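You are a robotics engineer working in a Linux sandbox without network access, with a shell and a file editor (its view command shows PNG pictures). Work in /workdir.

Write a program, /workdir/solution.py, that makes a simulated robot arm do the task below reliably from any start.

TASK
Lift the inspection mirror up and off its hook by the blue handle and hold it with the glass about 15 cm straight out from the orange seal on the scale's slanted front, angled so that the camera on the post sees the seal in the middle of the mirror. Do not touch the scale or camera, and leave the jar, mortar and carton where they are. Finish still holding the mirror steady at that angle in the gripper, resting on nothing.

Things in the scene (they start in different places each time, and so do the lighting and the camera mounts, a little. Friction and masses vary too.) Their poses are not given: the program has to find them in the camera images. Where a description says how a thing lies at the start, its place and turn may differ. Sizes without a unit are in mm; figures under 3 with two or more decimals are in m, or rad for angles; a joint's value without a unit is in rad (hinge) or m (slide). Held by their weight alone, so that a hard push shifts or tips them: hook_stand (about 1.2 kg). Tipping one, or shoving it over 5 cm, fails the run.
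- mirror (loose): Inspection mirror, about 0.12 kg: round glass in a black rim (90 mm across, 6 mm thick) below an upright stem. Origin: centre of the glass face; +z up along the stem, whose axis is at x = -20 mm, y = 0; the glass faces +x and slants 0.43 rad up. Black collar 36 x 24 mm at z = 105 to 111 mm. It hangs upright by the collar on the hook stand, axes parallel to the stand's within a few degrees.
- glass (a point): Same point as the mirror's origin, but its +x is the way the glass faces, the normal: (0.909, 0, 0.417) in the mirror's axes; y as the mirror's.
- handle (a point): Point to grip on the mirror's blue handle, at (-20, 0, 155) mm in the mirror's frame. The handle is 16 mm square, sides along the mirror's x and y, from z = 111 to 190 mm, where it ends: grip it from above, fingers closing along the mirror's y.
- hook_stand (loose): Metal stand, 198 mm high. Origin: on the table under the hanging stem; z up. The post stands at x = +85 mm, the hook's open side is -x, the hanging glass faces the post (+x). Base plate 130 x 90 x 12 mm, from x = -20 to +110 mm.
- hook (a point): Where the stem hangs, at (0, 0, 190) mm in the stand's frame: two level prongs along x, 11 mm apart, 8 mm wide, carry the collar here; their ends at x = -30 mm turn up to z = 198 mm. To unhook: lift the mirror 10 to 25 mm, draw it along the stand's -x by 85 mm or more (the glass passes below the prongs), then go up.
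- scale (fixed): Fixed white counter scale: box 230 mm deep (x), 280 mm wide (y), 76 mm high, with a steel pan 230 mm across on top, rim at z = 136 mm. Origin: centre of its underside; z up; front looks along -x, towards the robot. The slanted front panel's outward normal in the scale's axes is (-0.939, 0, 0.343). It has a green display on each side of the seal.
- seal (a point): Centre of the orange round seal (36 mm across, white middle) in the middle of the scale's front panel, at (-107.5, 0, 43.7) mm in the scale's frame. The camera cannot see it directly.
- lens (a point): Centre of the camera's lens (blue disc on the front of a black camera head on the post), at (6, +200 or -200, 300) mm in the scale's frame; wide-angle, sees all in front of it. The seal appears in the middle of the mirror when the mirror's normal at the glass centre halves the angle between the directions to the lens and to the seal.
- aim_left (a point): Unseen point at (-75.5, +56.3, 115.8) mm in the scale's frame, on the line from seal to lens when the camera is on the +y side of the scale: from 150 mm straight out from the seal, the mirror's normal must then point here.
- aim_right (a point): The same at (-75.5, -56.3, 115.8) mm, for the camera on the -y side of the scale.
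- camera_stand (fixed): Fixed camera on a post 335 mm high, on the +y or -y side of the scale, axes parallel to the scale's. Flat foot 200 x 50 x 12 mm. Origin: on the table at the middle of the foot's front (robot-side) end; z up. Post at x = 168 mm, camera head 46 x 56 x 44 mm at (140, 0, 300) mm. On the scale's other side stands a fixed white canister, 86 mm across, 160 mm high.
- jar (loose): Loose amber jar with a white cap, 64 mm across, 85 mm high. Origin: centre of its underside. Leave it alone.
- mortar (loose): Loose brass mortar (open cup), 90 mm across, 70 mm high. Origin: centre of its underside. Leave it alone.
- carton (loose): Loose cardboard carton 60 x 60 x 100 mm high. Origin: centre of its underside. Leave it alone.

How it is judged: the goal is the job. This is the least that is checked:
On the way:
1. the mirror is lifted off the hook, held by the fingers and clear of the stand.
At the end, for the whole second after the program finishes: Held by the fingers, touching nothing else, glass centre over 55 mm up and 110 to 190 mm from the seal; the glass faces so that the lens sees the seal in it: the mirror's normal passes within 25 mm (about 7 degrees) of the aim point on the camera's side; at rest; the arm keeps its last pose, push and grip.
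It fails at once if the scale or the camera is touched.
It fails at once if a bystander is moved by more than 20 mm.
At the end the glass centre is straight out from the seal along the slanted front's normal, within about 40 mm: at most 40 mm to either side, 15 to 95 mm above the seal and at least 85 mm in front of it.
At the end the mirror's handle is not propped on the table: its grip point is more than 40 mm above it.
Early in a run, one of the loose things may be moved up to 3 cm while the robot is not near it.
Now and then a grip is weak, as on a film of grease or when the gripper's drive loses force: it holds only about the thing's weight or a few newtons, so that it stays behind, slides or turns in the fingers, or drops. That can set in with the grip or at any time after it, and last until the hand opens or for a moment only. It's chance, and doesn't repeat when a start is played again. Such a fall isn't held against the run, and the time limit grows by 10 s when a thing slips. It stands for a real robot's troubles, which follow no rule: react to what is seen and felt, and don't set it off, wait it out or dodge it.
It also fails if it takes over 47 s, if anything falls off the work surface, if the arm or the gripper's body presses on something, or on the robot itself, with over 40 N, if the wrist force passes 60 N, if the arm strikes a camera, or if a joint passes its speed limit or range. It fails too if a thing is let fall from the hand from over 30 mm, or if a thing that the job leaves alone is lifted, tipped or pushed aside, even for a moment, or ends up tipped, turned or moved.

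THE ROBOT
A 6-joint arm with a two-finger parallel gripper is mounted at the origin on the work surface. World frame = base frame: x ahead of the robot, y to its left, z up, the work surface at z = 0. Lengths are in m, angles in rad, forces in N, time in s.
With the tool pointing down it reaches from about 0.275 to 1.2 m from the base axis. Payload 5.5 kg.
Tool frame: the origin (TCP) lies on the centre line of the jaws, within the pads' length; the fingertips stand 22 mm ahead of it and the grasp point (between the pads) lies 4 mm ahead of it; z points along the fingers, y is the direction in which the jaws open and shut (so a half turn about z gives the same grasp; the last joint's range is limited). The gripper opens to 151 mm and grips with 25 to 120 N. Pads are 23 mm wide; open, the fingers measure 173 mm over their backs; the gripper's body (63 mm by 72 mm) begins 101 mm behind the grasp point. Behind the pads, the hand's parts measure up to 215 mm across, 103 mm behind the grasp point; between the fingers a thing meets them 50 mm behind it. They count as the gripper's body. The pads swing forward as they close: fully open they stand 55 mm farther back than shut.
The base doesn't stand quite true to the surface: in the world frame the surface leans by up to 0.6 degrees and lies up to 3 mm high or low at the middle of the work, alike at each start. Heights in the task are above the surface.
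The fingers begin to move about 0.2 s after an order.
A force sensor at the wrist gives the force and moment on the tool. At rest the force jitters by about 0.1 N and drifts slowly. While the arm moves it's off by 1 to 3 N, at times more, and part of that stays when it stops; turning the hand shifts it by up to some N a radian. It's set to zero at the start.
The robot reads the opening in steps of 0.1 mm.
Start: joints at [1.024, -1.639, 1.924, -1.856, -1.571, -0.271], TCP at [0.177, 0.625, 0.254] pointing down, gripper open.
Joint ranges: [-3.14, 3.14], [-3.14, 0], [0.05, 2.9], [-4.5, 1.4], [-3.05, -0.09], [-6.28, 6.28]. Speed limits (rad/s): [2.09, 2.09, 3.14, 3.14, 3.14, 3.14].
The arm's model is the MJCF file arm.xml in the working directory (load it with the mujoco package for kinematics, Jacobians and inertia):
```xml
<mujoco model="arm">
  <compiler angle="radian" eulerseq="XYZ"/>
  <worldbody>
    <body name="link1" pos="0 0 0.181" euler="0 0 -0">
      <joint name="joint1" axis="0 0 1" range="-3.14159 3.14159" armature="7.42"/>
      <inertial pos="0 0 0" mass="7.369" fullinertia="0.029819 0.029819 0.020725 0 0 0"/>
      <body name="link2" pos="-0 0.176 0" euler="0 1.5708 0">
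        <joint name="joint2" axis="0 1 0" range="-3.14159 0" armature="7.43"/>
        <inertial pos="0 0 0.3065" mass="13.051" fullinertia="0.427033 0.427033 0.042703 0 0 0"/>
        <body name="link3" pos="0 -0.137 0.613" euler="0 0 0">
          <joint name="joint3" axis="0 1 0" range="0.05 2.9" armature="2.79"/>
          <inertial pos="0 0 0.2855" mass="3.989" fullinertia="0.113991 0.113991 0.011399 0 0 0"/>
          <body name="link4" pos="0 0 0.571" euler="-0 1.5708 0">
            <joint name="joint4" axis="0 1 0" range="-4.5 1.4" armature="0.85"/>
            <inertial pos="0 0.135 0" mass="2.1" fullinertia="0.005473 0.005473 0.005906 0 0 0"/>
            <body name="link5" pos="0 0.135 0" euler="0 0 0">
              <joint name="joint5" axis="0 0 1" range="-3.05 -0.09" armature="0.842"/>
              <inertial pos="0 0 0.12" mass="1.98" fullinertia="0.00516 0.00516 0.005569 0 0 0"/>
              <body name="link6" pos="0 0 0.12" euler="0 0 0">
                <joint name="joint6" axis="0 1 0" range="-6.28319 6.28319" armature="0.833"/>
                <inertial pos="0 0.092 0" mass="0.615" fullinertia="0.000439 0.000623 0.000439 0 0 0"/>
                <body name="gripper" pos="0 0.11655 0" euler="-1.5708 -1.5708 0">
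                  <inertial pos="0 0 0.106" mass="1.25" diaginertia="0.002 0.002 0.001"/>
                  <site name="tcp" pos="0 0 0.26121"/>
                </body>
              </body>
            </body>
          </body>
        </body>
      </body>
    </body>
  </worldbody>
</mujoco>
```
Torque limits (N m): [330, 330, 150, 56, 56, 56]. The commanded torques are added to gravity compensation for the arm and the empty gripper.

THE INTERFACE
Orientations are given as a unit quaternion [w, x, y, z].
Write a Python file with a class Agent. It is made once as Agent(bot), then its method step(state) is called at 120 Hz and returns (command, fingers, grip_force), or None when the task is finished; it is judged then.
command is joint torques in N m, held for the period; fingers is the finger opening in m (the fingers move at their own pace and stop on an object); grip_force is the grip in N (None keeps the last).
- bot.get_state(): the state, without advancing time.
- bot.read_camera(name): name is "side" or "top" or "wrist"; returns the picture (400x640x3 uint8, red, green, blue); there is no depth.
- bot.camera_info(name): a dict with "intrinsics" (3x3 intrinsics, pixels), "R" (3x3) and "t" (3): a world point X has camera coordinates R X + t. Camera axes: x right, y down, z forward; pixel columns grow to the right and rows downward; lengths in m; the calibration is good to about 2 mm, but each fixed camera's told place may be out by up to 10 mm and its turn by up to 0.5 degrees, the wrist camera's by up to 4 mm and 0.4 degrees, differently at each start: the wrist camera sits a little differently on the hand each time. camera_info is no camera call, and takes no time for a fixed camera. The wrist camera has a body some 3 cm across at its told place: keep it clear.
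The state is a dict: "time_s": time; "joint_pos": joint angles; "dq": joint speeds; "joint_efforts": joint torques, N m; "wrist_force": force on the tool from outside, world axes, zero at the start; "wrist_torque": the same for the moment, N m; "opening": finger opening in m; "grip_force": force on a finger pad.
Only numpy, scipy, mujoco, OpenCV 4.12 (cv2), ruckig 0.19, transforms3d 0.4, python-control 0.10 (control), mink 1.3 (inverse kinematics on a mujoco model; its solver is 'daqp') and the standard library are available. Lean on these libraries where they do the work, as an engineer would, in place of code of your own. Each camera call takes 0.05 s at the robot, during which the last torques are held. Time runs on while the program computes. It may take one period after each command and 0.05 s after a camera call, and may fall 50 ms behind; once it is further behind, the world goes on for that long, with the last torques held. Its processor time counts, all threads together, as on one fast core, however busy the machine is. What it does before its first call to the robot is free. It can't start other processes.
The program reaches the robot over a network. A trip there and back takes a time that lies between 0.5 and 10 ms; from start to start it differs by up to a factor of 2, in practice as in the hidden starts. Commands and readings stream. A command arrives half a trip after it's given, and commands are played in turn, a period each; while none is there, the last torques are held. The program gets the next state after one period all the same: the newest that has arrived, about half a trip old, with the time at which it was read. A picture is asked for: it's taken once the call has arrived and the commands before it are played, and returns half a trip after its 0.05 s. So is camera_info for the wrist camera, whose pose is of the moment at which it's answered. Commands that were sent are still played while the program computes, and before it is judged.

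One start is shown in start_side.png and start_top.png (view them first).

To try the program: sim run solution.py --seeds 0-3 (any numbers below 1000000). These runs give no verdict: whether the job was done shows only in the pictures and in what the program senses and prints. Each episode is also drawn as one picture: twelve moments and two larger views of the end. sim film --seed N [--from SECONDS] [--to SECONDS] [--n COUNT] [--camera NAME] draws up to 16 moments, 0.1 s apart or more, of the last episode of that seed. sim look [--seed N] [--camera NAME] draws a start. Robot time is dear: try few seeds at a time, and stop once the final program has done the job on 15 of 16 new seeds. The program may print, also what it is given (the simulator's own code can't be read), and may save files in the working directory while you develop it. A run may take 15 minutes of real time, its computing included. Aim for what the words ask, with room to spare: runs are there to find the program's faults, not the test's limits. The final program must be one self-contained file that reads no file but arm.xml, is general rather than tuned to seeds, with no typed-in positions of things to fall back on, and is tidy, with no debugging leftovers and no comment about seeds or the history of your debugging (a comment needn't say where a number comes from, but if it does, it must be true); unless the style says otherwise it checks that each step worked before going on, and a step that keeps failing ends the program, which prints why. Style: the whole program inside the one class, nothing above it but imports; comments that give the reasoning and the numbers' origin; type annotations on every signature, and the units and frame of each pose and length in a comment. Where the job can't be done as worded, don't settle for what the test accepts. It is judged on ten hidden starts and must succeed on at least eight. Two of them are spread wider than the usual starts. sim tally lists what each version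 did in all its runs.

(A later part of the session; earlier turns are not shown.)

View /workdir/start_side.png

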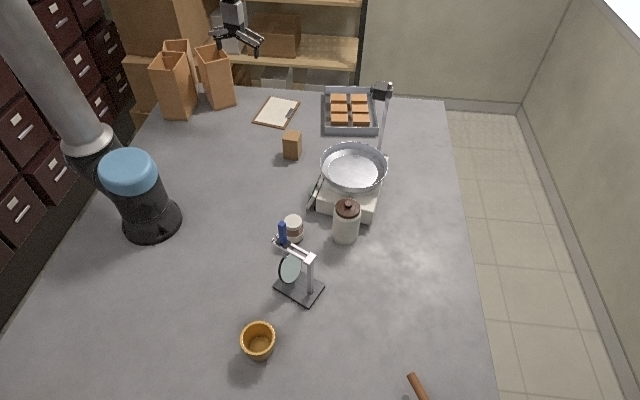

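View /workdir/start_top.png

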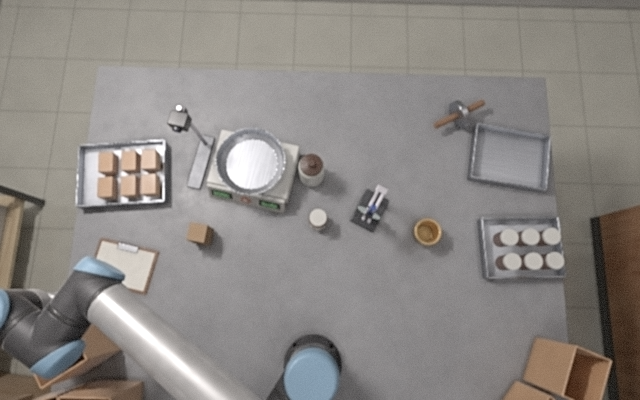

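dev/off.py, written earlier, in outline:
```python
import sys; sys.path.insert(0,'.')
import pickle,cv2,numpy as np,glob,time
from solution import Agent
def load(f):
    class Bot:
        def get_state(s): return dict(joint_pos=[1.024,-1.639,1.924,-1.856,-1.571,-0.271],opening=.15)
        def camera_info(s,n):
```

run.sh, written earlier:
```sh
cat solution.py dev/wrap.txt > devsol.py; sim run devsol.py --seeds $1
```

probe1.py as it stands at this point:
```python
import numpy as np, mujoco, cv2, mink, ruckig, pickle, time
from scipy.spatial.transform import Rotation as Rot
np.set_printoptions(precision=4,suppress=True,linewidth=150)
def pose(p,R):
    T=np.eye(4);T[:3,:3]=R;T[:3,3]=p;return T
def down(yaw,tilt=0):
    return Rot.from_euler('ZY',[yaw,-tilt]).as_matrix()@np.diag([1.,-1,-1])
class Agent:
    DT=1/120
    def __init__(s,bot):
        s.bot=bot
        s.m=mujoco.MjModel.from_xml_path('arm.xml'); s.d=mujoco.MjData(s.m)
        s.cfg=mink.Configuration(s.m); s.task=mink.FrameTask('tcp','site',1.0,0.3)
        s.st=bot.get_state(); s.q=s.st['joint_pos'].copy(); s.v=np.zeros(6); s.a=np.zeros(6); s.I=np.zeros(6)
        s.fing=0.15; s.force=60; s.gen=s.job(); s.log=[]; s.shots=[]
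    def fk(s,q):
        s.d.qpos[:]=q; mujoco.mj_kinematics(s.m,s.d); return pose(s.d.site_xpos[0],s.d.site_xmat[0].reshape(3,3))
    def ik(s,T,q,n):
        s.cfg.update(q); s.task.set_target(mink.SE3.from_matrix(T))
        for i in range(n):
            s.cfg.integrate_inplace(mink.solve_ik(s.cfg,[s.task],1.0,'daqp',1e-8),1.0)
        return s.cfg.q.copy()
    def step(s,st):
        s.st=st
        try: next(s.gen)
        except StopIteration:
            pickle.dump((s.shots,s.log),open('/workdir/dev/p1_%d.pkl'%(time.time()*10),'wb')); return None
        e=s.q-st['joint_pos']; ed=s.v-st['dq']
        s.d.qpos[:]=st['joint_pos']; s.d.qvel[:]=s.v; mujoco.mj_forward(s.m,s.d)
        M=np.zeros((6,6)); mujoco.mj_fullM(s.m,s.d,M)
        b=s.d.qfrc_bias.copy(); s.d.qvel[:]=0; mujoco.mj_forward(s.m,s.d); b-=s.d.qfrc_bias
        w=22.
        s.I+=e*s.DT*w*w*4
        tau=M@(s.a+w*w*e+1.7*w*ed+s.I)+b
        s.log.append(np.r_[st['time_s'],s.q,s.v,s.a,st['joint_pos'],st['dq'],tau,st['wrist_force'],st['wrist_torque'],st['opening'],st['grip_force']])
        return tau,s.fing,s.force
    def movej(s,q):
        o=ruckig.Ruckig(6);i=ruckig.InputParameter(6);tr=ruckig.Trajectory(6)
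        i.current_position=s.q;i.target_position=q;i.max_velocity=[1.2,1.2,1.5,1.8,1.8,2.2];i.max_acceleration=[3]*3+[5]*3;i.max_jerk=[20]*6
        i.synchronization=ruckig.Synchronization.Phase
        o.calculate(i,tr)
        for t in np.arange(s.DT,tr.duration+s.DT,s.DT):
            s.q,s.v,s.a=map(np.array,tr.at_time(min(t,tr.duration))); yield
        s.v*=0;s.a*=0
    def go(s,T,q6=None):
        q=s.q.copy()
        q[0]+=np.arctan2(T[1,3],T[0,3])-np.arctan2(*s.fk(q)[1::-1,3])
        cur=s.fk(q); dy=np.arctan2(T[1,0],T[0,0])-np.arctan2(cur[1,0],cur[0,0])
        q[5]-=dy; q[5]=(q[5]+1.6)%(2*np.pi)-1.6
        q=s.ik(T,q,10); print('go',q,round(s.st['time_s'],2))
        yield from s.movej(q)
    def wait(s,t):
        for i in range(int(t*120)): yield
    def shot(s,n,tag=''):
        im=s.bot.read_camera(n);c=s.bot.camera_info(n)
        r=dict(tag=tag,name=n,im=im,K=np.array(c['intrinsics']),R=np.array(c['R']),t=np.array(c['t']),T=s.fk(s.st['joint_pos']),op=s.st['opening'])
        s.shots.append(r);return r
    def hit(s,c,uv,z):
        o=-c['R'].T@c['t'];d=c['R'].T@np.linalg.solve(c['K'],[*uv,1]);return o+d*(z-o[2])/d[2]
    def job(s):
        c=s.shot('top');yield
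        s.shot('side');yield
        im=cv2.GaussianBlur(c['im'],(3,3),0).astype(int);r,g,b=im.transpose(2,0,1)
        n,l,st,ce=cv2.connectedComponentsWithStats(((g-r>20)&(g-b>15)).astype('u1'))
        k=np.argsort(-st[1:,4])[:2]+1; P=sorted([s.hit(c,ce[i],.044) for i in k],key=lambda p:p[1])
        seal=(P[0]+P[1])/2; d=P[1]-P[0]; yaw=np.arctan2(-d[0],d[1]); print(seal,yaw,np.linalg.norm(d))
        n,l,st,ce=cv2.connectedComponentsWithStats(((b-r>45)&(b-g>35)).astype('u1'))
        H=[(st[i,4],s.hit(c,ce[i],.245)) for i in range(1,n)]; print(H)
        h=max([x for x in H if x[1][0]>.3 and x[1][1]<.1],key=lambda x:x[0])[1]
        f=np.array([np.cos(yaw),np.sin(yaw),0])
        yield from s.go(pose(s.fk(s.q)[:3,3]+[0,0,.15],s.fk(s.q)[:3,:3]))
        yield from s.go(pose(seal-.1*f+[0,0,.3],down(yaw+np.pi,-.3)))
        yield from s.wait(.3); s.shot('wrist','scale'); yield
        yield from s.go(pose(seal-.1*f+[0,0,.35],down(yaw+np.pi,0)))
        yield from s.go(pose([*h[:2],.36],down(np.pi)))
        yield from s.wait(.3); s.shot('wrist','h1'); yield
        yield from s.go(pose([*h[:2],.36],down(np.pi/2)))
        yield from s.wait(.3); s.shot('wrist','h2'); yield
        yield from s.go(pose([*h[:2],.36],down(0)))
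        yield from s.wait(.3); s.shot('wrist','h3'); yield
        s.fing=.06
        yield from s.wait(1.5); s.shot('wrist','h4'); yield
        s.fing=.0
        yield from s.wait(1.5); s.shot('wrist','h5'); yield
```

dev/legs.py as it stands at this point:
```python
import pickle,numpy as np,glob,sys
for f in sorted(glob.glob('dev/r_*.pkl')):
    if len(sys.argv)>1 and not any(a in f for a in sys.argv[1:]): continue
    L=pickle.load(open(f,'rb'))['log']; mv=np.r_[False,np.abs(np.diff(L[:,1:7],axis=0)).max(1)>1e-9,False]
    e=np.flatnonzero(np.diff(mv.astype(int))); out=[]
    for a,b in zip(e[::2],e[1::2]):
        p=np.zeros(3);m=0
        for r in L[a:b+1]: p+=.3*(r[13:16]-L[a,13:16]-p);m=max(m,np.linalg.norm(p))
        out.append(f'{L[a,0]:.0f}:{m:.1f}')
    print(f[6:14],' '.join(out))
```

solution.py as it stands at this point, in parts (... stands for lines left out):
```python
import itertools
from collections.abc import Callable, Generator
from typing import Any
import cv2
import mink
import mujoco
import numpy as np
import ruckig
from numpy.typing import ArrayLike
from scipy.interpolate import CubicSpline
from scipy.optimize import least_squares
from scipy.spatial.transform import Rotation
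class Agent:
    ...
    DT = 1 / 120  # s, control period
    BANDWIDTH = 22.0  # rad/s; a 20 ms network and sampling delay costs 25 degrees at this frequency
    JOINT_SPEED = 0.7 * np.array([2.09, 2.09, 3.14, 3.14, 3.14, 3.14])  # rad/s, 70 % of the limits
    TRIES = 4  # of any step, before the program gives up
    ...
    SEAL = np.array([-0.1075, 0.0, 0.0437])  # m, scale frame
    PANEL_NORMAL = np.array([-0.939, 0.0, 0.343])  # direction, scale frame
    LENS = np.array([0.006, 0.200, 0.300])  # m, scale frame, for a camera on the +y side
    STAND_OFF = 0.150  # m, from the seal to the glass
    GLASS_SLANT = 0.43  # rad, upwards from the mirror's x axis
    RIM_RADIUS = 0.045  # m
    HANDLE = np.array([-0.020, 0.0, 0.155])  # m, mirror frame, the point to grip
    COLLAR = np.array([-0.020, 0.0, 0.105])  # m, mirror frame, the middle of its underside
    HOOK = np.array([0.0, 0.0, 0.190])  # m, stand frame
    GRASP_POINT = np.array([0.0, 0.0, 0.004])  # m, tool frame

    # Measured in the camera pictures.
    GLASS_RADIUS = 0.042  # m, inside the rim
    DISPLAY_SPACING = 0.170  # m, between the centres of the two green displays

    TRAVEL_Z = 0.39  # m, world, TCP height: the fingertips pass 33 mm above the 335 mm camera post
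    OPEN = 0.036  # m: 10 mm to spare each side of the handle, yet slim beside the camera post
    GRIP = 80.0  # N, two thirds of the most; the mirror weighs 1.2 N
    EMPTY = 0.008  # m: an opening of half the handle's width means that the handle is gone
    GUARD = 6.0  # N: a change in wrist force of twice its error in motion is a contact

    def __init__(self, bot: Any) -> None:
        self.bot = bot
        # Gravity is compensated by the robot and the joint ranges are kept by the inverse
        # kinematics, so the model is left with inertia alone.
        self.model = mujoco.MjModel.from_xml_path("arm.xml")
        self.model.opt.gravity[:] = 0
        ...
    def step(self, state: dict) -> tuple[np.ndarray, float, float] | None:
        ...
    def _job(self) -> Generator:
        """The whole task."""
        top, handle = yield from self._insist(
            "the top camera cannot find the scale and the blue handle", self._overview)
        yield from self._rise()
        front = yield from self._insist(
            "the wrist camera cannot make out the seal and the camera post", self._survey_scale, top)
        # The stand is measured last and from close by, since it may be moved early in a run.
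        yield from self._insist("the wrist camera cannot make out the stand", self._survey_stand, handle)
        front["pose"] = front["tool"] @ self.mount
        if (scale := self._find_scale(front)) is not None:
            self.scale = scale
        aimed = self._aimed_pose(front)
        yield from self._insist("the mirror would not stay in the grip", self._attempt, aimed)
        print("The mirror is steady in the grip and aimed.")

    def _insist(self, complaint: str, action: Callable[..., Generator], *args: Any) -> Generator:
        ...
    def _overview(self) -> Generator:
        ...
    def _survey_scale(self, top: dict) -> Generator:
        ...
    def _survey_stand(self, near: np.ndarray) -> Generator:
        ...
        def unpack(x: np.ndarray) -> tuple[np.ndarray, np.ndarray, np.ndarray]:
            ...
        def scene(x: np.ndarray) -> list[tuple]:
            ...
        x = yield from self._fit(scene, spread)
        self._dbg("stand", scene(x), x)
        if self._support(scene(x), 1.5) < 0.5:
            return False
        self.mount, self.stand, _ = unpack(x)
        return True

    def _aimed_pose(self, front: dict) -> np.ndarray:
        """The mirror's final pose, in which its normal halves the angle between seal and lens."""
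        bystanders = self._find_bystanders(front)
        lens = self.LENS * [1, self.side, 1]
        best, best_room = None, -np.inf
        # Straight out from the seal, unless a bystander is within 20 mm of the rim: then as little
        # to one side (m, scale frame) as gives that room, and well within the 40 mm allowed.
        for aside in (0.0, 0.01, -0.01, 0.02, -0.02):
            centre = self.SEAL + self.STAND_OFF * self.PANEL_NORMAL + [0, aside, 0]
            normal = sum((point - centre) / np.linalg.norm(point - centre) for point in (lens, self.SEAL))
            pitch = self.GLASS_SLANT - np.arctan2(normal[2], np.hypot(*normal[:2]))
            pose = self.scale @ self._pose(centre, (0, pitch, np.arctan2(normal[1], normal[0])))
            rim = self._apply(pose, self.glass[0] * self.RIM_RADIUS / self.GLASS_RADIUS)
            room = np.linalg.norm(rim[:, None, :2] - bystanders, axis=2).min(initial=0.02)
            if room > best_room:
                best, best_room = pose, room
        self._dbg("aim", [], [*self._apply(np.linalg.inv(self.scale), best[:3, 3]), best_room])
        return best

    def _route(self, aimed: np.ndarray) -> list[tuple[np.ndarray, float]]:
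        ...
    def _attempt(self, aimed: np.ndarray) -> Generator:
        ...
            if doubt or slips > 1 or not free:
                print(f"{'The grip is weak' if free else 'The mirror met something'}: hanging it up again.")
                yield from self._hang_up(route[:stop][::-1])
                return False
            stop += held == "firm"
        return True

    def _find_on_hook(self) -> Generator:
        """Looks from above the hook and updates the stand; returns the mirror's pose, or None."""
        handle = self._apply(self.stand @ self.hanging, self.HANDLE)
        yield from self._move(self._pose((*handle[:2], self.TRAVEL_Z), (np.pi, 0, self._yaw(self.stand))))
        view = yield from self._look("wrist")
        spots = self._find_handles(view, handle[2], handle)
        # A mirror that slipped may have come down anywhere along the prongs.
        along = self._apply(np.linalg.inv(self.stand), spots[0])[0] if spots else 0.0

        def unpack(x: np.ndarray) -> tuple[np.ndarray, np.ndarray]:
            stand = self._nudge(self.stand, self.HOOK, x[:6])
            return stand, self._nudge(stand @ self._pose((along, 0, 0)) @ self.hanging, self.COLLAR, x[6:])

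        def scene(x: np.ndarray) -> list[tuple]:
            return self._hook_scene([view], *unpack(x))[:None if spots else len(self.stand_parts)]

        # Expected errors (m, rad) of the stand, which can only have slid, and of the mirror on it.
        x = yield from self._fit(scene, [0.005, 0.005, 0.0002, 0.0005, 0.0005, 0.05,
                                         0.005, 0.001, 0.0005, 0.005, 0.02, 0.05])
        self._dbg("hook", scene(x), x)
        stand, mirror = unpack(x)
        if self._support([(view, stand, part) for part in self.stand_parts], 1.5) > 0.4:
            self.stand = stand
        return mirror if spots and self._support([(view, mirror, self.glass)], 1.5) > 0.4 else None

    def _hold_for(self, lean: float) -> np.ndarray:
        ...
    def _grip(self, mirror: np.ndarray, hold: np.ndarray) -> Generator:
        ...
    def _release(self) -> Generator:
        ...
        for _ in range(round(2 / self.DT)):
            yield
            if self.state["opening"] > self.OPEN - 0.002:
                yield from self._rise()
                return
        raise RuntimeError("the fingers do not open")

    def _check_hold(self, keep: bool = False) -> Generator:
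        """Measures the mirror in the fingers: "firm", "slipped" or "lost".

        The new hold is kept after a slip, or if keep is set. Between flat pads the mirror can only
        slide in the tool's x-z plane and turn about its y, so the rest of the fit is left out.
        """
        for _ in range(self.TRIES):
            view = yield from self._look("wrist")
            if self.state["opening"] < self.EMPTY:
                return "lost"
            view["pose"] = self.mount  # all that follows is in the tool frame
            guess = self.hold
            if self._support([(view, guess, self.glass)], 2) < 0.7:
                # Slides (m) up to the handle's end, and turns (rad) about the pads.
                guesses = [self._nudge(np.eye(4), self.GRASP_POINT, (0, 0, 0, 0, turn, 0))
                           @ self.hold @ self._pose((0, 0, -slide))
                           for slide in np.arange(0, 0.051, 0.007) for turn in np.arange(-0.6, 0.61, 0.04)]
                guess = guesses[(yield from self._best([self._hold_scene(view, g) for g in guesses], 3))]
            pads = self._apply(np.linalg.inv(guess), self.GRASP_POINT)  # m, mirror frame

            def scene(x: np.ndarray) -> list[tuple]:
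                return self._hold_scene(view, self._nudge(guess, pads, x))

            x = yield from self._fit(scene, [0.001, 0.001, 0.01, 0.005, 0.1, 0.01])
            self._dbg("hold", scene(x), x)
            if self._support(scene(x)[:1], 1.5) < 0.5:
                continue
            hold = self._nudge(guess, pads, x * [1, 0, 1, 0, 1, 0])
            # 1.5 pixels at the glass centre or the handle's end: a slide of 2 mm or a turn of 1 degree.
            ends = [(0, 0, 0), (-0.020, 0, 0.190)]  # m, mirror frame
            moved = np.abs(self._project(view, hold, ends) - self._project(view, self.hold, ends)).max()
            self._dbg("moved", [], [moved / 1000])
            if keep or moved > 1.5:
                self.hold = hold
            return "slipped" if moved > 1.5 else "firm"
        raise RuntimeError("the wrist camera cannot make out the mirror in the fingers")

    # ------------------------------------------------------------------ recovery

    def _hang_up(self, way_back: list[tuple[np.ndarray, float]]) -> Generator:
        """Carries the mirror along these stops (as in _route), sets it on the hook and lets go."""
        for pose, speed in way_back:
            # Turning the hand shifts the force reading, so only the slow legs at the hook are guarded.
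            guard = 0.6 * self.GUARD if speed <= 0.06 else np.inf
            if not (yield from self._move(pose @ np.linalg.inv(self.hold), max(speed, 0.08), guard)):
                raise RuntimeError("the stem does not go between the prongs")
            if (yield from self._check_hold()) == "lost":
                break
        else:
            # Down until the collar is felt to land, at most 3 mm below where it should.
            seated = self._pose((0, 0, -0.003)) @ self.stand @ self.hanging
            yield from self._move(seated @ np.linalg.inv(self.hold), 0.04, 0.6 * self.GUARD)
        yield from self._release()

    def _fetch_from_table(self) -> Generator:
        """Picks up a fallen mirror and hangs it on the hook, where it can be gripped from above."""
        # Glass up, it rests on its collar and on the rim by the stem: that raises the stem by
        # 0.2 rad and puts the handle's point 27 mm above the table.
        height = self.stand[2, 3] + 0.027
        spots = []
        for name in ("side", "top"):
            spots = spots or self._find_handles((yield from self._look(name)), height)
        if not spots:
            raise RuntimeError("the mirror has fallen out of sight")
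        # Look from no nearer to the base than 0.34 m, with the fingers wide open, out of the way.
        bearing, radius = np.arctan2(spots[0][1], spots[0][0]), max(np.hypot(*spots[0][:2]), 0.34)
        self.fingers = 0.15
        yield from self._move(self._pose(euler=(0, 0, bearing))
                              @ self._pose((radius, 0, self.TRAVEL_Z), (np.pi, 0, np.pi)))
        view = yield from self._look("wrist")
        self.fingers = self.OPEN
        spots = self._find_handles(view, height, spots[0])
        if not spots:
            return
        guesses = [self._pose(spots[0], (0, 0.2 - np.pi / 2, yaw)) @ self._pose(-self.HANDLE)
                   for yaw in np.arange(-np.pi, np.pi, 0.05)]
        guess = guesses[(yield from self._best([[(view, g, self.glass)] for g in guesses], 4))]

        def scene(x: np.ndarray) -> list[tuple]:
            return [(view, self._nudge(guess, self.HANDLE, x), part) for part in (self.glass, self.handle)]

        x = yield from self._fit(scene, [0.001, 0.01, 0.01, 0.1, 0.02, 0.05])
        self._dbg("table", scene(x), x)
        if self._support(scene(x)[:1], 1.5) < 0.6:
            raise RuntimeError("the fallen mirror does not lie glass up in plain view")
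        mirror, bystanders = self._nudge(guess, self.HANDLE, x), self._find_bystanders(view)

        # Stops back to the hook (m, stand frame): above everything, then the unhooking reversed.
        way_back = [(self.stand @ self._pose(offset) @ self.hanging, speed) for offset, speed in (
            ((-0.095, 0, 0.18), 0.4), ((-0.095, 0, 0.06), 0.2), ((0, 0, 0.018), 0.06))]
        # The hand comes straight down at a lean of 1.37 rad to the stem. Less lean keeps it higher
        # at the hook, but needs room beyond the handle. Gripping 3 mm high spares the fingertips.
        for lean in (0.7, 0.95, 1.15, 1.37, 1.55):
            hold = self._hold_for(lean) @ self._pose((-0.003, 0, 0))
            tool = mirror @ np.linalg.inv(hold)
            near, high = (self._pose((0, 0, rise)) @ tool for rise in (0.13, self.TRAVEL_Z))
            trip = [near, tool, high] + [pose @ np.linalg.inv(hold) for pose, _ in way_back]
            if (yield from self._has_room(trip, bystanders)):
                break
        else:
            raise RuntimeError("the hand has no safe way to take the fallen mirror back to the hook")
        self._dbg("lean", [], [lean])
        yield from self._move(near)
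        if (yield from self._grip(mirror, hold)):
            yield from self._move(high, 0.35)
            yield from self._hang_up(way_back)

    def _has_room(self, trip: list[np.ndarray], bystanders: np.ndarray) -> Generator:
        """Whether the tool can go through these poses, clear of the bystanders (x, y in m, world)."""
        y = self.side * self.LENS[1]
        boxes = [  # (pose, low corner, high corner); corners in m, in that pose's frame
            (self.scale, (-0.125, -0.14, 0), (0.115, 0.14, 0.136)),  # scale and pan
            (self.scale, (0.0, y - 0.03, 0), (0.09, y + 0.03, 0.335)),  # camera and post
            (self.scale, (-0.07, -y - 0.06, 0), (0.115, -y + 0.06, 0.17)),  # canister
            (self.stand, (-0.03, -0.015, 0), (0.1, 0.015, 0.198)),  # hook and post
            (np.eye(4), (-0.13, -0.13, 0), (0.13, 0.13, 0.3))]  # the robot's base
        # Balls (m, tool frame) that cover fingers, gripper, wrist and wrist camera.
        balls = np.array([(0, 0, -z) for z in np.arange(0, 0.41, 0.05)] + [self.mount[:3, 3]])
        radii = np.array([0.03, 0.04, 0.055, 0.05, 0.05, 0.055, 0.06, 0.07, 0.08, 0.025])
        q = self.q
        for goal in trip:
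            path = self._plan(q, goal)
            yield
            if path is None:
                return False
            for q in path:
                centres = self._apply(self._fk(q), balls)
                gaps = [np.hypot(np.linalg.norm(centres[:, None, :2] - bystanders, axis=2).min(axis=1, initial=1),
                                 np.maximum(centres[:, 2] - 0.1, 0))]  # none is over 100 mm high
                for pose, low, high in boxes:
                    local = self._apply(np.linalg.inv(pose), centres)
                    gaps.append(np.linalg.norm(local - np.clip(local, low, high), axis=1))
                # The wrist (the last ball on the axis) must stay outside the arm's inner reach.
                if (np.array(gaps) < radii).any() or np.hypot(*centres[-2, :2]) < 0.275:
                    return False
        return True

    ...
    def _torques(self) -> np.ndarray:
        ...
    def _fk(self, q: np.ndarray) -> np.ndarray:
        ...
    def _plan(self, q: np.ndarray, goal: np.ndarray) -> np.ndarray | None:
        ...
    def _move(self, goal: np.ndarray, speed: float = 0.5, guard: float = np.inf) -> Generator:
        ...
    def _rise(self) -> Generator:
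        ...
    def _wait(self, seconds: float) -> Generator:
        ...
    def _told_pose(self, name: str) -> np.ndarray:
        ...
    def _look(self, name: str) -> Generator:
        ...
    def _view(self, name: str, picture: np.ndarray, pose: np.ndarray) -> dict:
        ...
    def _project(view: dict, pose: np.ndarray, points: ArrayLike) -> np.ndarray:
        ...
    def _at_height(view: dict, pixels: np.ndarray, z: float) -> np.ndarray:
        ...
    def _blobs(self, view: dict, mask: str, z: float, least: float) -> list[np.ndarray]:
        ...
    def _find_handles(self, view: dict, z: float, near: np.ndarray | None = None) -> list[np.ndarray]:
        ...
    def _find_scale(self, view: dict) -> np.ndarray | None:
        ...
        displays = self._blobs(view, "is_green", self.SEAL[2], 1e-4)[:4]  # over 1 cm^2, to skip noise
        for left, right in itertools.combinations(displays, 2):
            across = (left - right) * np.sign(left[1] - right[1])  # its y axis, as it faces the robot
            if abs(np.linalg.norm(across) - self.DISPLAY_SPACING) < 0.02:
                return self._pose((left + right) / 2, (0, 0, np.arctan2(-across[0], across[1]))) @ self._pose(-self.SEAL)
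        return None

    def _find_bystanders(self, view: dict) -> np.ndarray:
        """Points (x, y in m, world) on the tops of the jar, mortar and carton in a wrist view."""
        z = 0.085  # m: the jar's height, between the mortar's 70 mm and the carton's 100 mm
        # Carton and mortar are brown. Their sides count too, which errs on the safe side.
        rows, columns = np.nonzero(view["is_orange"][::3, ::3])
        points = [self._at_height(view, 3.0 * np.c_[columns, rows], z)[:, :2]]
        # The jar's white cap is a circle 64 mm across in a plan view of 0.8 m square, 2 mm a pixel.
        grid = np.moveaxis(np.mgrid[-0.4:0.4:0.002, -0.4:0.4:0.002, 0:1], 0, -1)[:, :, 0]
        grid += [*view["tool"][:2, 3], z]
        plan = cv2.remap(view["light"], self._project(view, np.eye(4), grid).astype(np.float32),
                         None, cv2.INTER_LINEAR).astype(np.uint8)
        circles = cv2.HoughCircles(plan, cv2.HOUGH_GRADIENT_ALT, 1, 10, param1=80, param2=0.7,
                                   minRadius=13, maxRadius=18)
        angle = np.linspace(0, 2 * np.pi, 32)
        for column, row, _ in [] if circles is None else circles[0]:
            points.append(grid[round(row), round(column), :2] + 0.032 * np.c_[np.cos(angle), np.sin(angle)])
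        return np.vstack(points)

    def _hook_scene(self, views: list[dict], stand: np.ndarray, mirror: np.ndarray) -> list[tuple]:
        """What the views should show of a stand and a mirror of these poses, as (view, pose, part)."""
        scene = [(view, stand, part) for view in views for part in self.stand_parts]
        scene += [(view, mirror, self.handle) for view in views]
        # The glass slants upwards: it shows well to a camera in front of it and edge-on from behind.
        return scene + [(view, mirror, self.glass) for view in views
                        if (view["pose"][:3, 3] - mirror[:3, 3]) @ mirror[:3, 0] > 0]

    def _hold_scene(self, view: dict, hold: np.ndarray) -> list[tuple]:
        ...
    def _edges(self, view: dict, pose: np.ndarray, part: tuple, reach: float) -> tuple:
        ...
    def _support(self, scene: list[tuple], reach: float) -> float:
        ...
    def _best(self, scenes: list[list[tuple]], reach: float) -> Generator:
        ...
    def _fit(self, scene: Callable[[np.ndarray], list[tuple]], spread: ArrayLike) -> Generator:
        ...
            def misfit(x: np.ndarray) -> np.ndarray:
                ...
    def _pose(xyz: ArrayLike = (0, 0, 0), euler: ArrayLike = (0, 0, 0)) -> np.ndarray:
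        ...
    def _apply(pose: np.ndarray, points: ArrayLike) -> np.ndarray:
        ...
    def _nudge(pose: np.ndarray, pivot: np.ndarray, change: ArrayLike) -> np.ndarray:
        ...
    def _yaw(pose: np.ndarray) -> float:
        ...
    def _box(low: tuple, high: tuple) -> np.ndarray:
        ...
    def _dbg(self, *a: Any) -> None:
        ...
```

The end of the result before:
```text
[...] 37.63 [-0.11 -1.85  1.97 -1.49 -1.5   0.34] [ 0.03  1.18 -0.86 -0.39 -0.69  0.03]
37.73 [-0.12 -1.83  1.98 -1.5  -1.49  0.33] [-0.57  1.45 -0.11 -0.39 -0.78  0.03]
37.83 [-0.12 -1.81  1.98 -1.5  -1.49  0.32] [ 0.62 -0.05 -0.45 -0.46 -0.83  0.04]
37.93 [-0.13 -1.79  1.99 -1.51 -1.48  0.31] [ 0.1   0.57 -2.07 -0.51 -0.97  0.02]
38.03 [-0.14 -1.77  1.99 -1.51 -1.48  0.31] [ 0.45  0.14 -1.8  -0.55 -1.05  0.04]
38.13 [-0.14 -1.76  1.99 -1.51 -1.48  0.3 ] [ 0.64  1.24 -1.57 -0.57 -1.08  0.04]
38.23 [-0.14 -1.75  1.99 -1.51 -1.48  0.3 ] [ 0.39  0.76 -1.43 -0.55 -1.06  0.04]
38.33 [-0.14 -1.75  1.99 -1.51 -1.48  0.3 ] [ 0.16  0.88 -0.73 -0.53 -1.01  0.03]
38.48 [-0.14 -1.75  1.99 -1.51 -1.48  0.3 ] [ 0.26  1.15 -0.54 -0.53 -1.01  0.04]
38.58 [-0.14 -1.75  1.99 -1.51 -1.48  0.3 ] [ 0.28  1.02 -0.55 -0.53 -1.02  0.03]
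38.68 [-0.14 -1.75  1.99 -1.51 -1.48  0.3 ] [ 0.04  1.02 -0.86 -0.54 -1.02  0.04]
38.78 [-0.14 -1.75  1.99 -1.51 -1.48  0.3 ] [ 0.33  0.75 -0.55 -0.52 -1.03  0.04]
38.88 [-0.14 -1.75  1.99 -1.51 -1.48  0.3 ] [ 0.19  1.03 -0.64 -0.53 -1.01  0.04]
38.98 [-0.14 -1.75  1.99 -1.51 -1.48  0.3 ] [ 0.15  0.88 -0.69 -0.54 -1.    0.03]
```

```bash
cd /workdir; python - <<'E'
s=open('solution.py').read()
def between(a,b,new):
    global s
    i=s.index(a); j=s.index(b,i); s=s[:i]+new+s[j:]
def rep(a,b):
    global s
    assert s.count(a)==1,a
    s=s.replace(a,b)
rep('''        aimed = self._aimed_pose(front)
        yield from self._insist("the mirror would not stay in the grip", self._attempt, aimed)
''','''        yield from self._insist("the mirror would not stay in the grip", self._attempt, front)
''')
rep('''    OPEN = 0.036''','''    CARRY_Z = 0.165  # m, world, glass height: low, where a slip does least harm, but 20 mm over the carton
    OPEN = 0.036''')
between("    def _aimed_pose","    def _find_on_hook",'''    def _aimed_pose(self, centre: np.ndarray) -> np.ndarray:
        """The mirror's pose at centre (m, scale frame) whose normal halves the angle from seal to lens."""
        normal = sum((point - centre) / np.linalg.norm(point - centre)
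                     for point in (self.LENS * [1, self.side, 1], self.SEAL))
        pitch = self.GLASS_SLANT - np.arctan2(normal[2], np.hypot(*normal[:2]))
        return self.scale @ self._pose(centre, (0, pitch, np.arctan2(normal[1], normal[0])))

    def _route(self) -> list[tuple[np.ndarray, float]]:
        """The stops from the hook to a lookout near the goal, as (the mirror's pose, speed in m/s)."""
        # Offsets in m, stand frame. The lift takes the collar over the prongs' 8 mm high ends. The
        # 95 mm draw also rises, so that the rim passes over a jar or mortar behind the stand; the
        # top of the glass is 20 mm past the prongs' ends when it reaches their level.
        lifted, drawn = (self.stand @ self._pose(offset) @ self.hanging
                         for offset in ((0, 0, 0.018), (-0.095, 0, self.CARRY_Z - self.hanging[2, 3])))
        # Back away to 200 mm in front of the scale's centre, which is clear of the camera post, the
        # canister and the pan, and only then go across.
        back = 0.2 + self._apply(np.linalg.inv(self.scale), drawn[:3, 3])[0]
        corner = drawn[:3, 3] - max(back, 0) * self.scale[:3, 0]
        # From 70 mm short of the goal the wrist camera looks straight down on it, past the mirror.
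        # The glass is kept 0.32 m from the base axis, well outside the arm's inner reach.
        goal = self._aimed_pose(self.SEAL + self.STAND_OFF * self.PANEL_NORMAL)
        lookout = goal[:3, 3] - 0.07 * self.scale[:3, 0]
        lookout[:2] *= max(0.32 / np.hypot(*lookout[:2]), 1)
        # If the way across leads past the stand (m, stand frame), go over it: 100 mm higher.
        way = self._apply(np.linalg.inv(self.stand), np.linspace(corner, lookout, 50))
        past_stand = ((way[:, 0] > -0.07) & (np.abs(way[:, 1]) < 0.09)).any()
        z = drawn[2, 3] + (0.1 if past_stand else 0)
        route = [(lifted, 0.06), (drawn, 0.1)]
        for place, needed in ((drawn[:2, 3], past_stand), (corner[:2], back > 0)):
            if needed:
                route.append((self._pose((*place, z), (0, 0, self._yaw(self.stand))), 0.25))
        return route + [(self._pose((*lookout[:2], z), (0, 0, self._yaw(goal))), 0.3)]

    def _last_stops(self, front: dict) -> Generator:
        """From the lookout, chooses where to hold the mirror; returns the stops above and at it."""
        nominal = self.SEAL + self.STAND_OFF * self.PANEL_NORMAL  # m, scale frame
        spot = self._apply(self.scale, nominal)
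        # The fresh view counts, as a bystander may have been moved. The early one fills in what the
        # mirror now hides: all that is more than 290 mm in front of the scale's centre.
        early = self._find_bystanders(front, spot)
        early = early[self._apply(np.linalg.inv(self.scale), early)[:, 0] < -0.29]
        tops = np.vstack([early, self._find_bystanders((yield from self._look("wrist")), spot)])
        # The face and the back of the rim, 6 mm behind it (m, mirror frame).
        rim = self.glass[0][::2] * self.RIM_RADIUS / self.GLASS_RADIUS
        rim = np.vstack([rim, rim - 0.006 * np.array([np.cos(self.GLASS_SLANT), 0, np.sin(self.GLASS_SLANT)])])
        seal, lens = self._apply(self.scale, [self.SEAL, self.LENS * [1, self.side, 1]])
        best_cost, best_room, best = np.inf, 0.0, None
        # Straight out from the seal is best. If a bystander is there, give way as little as leaves
        # 20 mm round the rim and 10 mm round the light's path. The shifts (m: out from the panel,
        # aside, up) stay about 10 mm inside the task's limits.
        shifts = itertools.product(np.linspace(-0.02, 0.03, 6), np.linspace(-0.03, 0.03, 7), (0, 0.01, 0.02))
        for shift in sorted(shifts, key=np.linalg.norm):
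            if np.linalg.norm(shift) >= best_cost:
                break
            centre = nominal + shift[0] * self.PANEL_NORMAL + [0, *shift[1:]]
            if np.linalg.norm(centre - self.SEAL) > 0.183:
                continue
            pose = self._aimed_pose(centre)
            room = self._gaps(self._apply(pose, rim), tops).min()
            sight = self._gaps(np.vstack([np.linspace(pose[:3, 3], end, 20) for end in (seal, lens)]), tops).min()
            cost = np.linalg.norm(shift) + 10 * max(0.02 - room, 0) + 5 * max(0.01 - sight, 0)
            if cost < best_cost:
                best_cost, best_room, best = cost, room, pose
            yield
        self._dbg("aim", [], [*self._apply(np.linalg.inv(self.scale), best[:3, 3]), best_room], tops)
        if best_room < 0.004:
            raise RuntimeError("a bystander leaves no room for the mirror in front of the seal")
        above = self._pose((0, 0, self.stand[2, 3] + self.CARRY_Z - best[2, 3])) @ best
        return [(above, 0.15), (best, 0.1)]

    def _attempt(self, front: dict) -> Generator:
        """One try from the hook to the aimed pose; says whether the mirror is now held there."""
        mirror = yield from self._find_on_hook()
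        if mirror is None:
            print("The mirror is not on its hook: looking for it on the table.")
            yield from self._fetch_from_table()
            return False
        if not (yield from self._grip(mirror, self._hold_for(0.0))):
            return False
        route = self._route()
        lookout, stop, slips, bumps = len(route) - 1, 0, 0, 0
        while stop < len(route):
            # The first lift releases the pads' downward push on the hook, which would trip a guard.
            free = yield from self._carry(*route[stop], np.inf if stop == 0 else self.GUARD)
            held = yield from self._check_hold()
            if free and held == "firm" and stop == lookout + 2:
                yield from self._wait(0.4)  # a second look tells a steady mirror from a creeping one
                held = yield from self._check_hold()
            if held == "lost":
                print("The mirror has left the fingers.")
                yield from self._release()
                return False
            slips, bumps = slips + (held == "slipped"), bumps + (not free)
            # Over the hook a new grip costs little, so any doubt is enough. Farther on, one slip is
            # made good by moving to the same stop with the new hold; a second means a weak grip.
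            if slips > 1 or stop == 0 and (slips or self.state["grip_force"] < self.GRIP / 2):
                print("The grip is weak: hanging the mirror up to grip it afresh.")
                yield from self._hang_up(route[:stop][::-1])
                return False
            if not free:
                print("The mirror met something: backing off.")
                yield from self._carry(*route[stop - 1])
                if bumps > 1:
                    raise RuntimeError("something is in the mirror's way")
                stop = min(stop - 1, lookout)
            elif held == "firm":
                if stop == lookout:
                    route[lookout + 1:] = yield from self._last_stops(front)
                stop += 1
        return True

    def _carry(self, mirror: np.ndarray, speed: float, guard: float = np.inf) -> Generator:
        """As _move, but to a pose of the mirror in its present hold."""
        return (yield from self._move(mirror @ np.linalg.inv(self.hold), speed, guard))

''')
between("    def _check_hold","    # ------------------------------------------------------------------ recovery",'''    def _check_hold(self, keep: bool = False) -> Generator:
        """Looks at the mirror in the fingers: "firm", "slipped" or "lost".

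        The hold that it measures is kept after a slip, or if keep is set.
        """
        for _ in range(self.TRIES):
            view = yield from self._look("wrist")
            if self.state["opening"] < self.EMPTY:
                return "lost"
            view["pose"] = self.mount  # all that follows is in the tool frame
            hold = yield from self._fit_hold(view, self.hold)
            # 1.5 pixels at the glass centre or the handle's end (m, mirror frame) are a slide of
            # about 2 mm or a turn of about 1 degree.
            ends = [(0, 0, 0), (-0.020, 0, 0.190)]
            moved = np.inf if hold is None else np.abs(
                self._project(view, hold, ends) - self._project(view, self.hold, ends)).max()
            self._dbg("moved", [], [moved / 1000])
            if moved > 1.5:
                # It may have gone beyond the fit's reach: try slides (m) as far as the handle's end
                # and turns (rad) about the pads.
                guesses = [self._nudge(np.eye(4), self.GRASP_POINT, (0, 0, 0, 0, turn, 0))
                           @ self.hold @ self._pose((0, 0, -slide))
                           for slide in np.arange(0, 0.051, 0.005) for turn in np.arange(-0.6, 0.61, 0.03)]
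                best = yield from self._best([self._hold_scene(view, guess) for guess in guesses], 2)
                hold = yield from self._fit_hold(view, guesses[best])
                self._dbg("rehold", [], [0] if hold is None else [*(np.linalg.inv(self.hold) @ hold @ [*self.HANDLE, 1])[:3] - self.HANDLE, (np.linalg.inv(self.hold) @ hold)[0, 2]])
            if hold is not None:
                if keep or moved > 1.5:
                    self.hold = hold
                return "slipped" if moved > 1.5 else "firm"
        raise RuntimeError("the wrist camera cannot make out the mirror in the fingers")

    def _fit_hold(self, view: dict, guess: np.ndarray) -> Generator:
        """The mirror's pose in the tool frame, near a guess; None if the glass is not seen there."""
        pads = self._apply(np.linalg.inv(guess), self.GRASP_POINT)  # m, mirror frame

        def scene(x: np.ndarray) -> list[tuple]:
            return self._hold_scene(view, self._nudge(guess, pads, x))

        # Between flat pads the mirror can only slide in its x-z plane and turn about its y. The other
        # three parameters (m, rad) take up what is left of the camera's error, and are dropped.
        x = yield from self._fit(scene, [0.001, 0.001, 0.01, 0.005, 0.1, 0.01])
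        self._dbg("hold", scene(x), x)
        return self._nudge(guess, pads, x * [1, 0, 1, 0, 1, 0]) if self._support(scene(x)[:1], 1.5) > 0.5 else None

''')
between("    def _hang_up","    def _fetch_from_table",'''    def _hang_up(self, way_back: list[tuple[np.ndarray, float]]) -> Generator:
        """Carries the mirror along these stops (as in _route), sets it on the hook and lets go."""
        for stop, (pose, speed) in enumerate(way_back, 1):
            # The last leg threads the stem between the prongs, and stops if it meets their ends.
            threading = stop == len(way_back)
            if not (yield from self._carry(pose, max(speed, 0.1), self.LIGHT_GUARD if threading else np.inf)):
                raise RuntimeError("the stem does not go between the prongs")
            if (yield from self._check_hold()) == "lost":
                break
        else:
            # Down until the collar is felt to land, at most 3 mm below where it should.
            yield from self._carry(self._pose((0, 0, -0.003)) @ self.stand @ self.hanging, 0.04, self.LIGHT_GUARD)
        yield from self._release()

''')
rep('''    GUARD = 6.0  # N: a change in wrist force of twice its error in motion is a contact
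''','''    GUARD = 6.0  # N: a change in wrist force of twice its 3 N error in motion is a contact
    LIGHT_GUARD = 3.5  # N, for slow moves at the hook, where that error is half as large
''')
rep("self._find_bystanders(view)\n","self._find_bystanders(view, spots[0])\n")
rep("((-0.095, 0, 0.06), 0.2)","((-0.095, 0, 0.08), 0.2)")
rep("clear of the bystanders (x, y in m, world).","clear of the bystanders' tops (m, world).")
between("                gaps = [np.hypot(np.linalg","                for pose, low, high in boxes","                gaps = [self._gaps(centres, bystanders)]\n")
between("    def _find_bystanders","    def _hook_scene",'''    def _find_bystanders(self, view: dict, near: np.ndarray) -> np.ndarray:
        """Points (m, world) that cover the tops of jar, mortar and carton within 0.2 m of near."""
        cell = 0.002  # m, of the plan views
        grid = np.moveaxis(np.mgrid[-0.2:0.2:cell, -0.2:0.2:cell, 0:1], 0, -1)[:, :, 0] + [*near[:2], 0]

        def plan(channel: str, z: float) -> np.ndarray:
            pixels = self._project(view, self._pose((0, 0, z)), grid).astype(np.float32)
            return cv2.remap(view[channel].astype(np.float32), pixels, None, cv2.INTER_LINEAR)

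        # Carton and mortar are brown, upright and at least 70 mm high: they stand where both the
        # table and the point 70 mm above it look brown. Both are taken to be 100 mm high.
        height = 0.1 * ((plan("is_orange", 0.0) > 0.5) & (plan("is_orange", 0.07) > 0.5))
        # The jar's cap is a white disc of 32 mm radius at 85 mm. Each cell gets a vote from every
        # direction in which the plan darkens across that radius; the jar may be partly hidden.
        light, votes = plan("light", 0.085), np.zeros(height.shape)
        for angle in np.linspace(0, 2 * np.pi, 32, endpoint=False):
            inner, outer = (np.roll(light, np.rint(radius / cell * np.array([np.cos(angle), np.sin(angle)])).astype(int),
                                    axis=(0, 1)) for radius in (0.028, 0.037))
            votes += inner - outer > 0.08 * inner + 5
        votes[light < np.median(light)] = 0
        if votes.max() >= 20:
            centre = np.argwhere(votes >= votes.max() - 1)
            centre = centre[np.linalg.norm(centre - np.unravel_index(votes.argmax(), votes.shape), axis=1) < 5]
            jar = np.linalg.norm(grid - grid[tuple(centre.T)].mean(axis=0), axis=2) < 0.034
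            height[jar] = np.maximum(height[jar], 0.085)
        self.votes = votes.max()
        grid[..., 2] = height
        return grid[::2, ::2][height[::2, ::2] > 0]

    @staticmethod
    def _gaps(points: np.ndarray, tops: np.ndarray) -> np.ndarray:
        """Each point's distance (m, at most 1) from the nearest upright column below one of the tops."""
        offset = points[:, None] - tops
        offset[..., 2] = np.maximum(offset[..., 2], 0)
        return np.linalg.norm(offset, axis=2).min(axis=1, initial=1.0)

''')
open('solution.py','w').write(s)
w=open('dev/wrap.txt').read()
w=w.replace("def _dbg(s,tag,scene,x):","def _dbg(s,tag,scene,x,tops=None):\n        if tops is not None: s.tops=(len(s.shots)-1,tops); print('votes',s.votes)")
w=w.replace("        s.log.append(","        if st['time_s']>getattr(s,'TMAX',56.3): r=None; print('DEV TIMEOUT')\n        s.log.append(").replace("side=s.side)","side=s.side,tops=getattr(s,'tops',None))")
open('dev/wrap.txt','w').write(w)
E
cat > dev/off2.py <<'E'
from off import *
out=[]
for f in sorted(glob.glob('dev/r_*.pkl')):
    a,D,S=load(f); fr=V(a,S[1]); sc=a._find_scale(fr)
    for dy in (-.0,-.25):
        t=time.process_time();B=a._find_bystanders(fr,a._apply(sc,[-.248,dy,0]));t=time.process_time()-t
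        print(f[6:14],a.votes,round(t,3),end=' | ')
    print()
    im=S[1]['im'][...,::-1].copy()
    for p in a._project(fr,np.eye(4),B): cv2.circle(im,tuple(p.astype(int)),0,(0,0,255),-1)
    out.append(im[:220,:480])
cv2.imwrite('m.png',np.vstack([np.hstack(out[i:i+4]) for i in range(0,20,4)]))
E
python dev/off2.py; sh dev/run.sh 13,31 | cut -c1-220
```

View /workdir/m.png

```text
07c28e32 21.0 0.005 | 07c28e32 25.0 0.005 | 
0c4ae914 23.0 0.005 | 0c4ae914 24.0 0.005 | 
0ee4711e 21.0 0.005 | 0ee4711e 29.0 0.005 | 
1c40e044 29.0 0.005 | 1c40e044 27.0 0.005 | 
2d30867b 22.0 0.005 | 2d30867b 24.0 0.005 | 
2dc5c4dc 22.0 0.005 | 2dc5c4dc 24.0 0.005 | 
4c247202 20.0 0.005 | 4c247202 24.0 0.005 | 
4d79cb8e 21.0 0.005 | 4d79cb8e 26.0 0.005 | 
594c7602 27.0 0.005 | 594c7602 27.0 0.005 | 
623fcfe7 21.0 0.005 | 623fcfe7 24.0 0.007 | 
690f8ac7 24.0 0.005 | 690f8ac7 24.0 0.005 | 
6dfc1545 23.0 0.005 | 6dfc1545 28.0 0.004 | 
78df9e72 23.0 0.005 | 78df9e72 30.0 0.004 | 
7a84624c 23.0 0.005 | 7a84624c 28.0 0.005 | 
922038da 19.0 0.005 | 922038da 31.0 0.005 | 
9f36095a 24.0 0.005 | 9f36095a 24.0 0.005 | 
ab0b1998 23.0 0.005 | ab0b1998 30.0 0.005 | 
b9f65715 21.0 0.005 | b9f65715 26.0 0.005 | 
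c609188d 21.0 0.006 | c609188d 30.0 0.005 | 
cd440b56 30.0 0.005 | cd440b56 28.0 0.005 | 
e15cde55 19.0 0.005 | e15cde55 29.0 0.005 | 
seed 13: ran (23.07 s)
  peaks (forces smoothed over 0.04 s; joint_speed as a share of its limit): {'wrist_N': 9.82, 'joint_speed': 0.7}
  printed:
    2.96 side [ 20. 880.] sup [] op 0.1509 0 [ 0.9 -1.3  0.3]
    7.03 stand [-1.1 -0.5  1.2 -6.5  0.6 46.4 -0.2 -0.  -0.  -0.4  0.1 -4.5 -1.2  0.4  0.7 -2.  -2.2 -0.2] sup [0.73, 0.86, 0.86, 0.63, 1.0, 1.0, 0.52, 0.83, 0.93] op 0.0360 0 [ 1.3  1.1 -0.1]
    7.77 hook [  0.1   0.2   0.   -0.1   0.  -11.5   1.7  -0.3  -0.   -1.9  -0.7  15.4] sup [0.74, 1.0, 1.0, 0.89, 0.93] op 0.0360 0 [ 1.3  1.2 -0.2]
    10.27 hold [0.2 0.3 0.3 1.1 5.7 1.3] sup [0.86, 0.57] op 0.0132 81 [0.1 2.5 9.9] moved 0.5
    votes 19.0
    18.03 aim [-267.1  -30.   102.    23.4] sup [] op 0.0131 80 [ 2.2  1.  -1.2]
    The mirror is steady in the grip and aimed.
    saved 2de9e35e moved [0.5, 0.1, 0.2, 0.2, 0.6, 0.4, 0.4, 0.4] maxerr 0.0013 gap 0.07
seed 31: ran (20.52 s)
  peaks (forces smoothed over 0.04 s; joint_speed as a share of its limit): {'wrist_N': 10.11, 'joint_speed': 0.7}
  printed:
    3.29 side [   0. 1000.] sup [] op 0.1509 0 [-2.  -0.1 -0.3]
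    6.84 stand [ 0.8 -0.5 -1.  -5.  -0.1 50.9 -0.8 -0.2 -0.  -0.2  0.2  6.6 -1.9  1.4  0.1 -1.  -4.6 -0.8] sup [0.9, 0.86, 0.95, 0.72, 1.0, 1.0, 0.93, 0.82, 0.93] op 0.0360 0 [ 0.  -1.4 -0.2]
    7.58 hook [-0.6 -0.1 -0.  -0.   0.   1.1  2.8  0.1 -0.  -2.2  1.4 10.1] sup [0.7, 1.0, 1.0, 0.89, 0.9] op 0.0360 0 [ 0.5 -1.4  0. ]
    10.08 hold [ 0.1  0.2 -0.3  0.9  3.9 -2.4] sup [0.8, 0.79] op 0.0132 81 [-1.1 -0.2  9.8] moved 0.5
    votes 20.0
    15.66 aim [-248.3    0.    95.2   42.3] sup [] op 0.0131 80 [-0.5 -1.7 -0.9]
    The mirror is steady in the grip and aimed.
    saved 594c7602 moved [0.5, 0.1, 0.2, 0.1, 0.2, 0.1, 0.1, 0.1] maxerr 0.0013 gap 0.07
seed 13 drawn, picture: /workdir/pics/film_32_13.png
seed 31 drawn, picture: /workdir/pics/film_32_31.png
2 run
```

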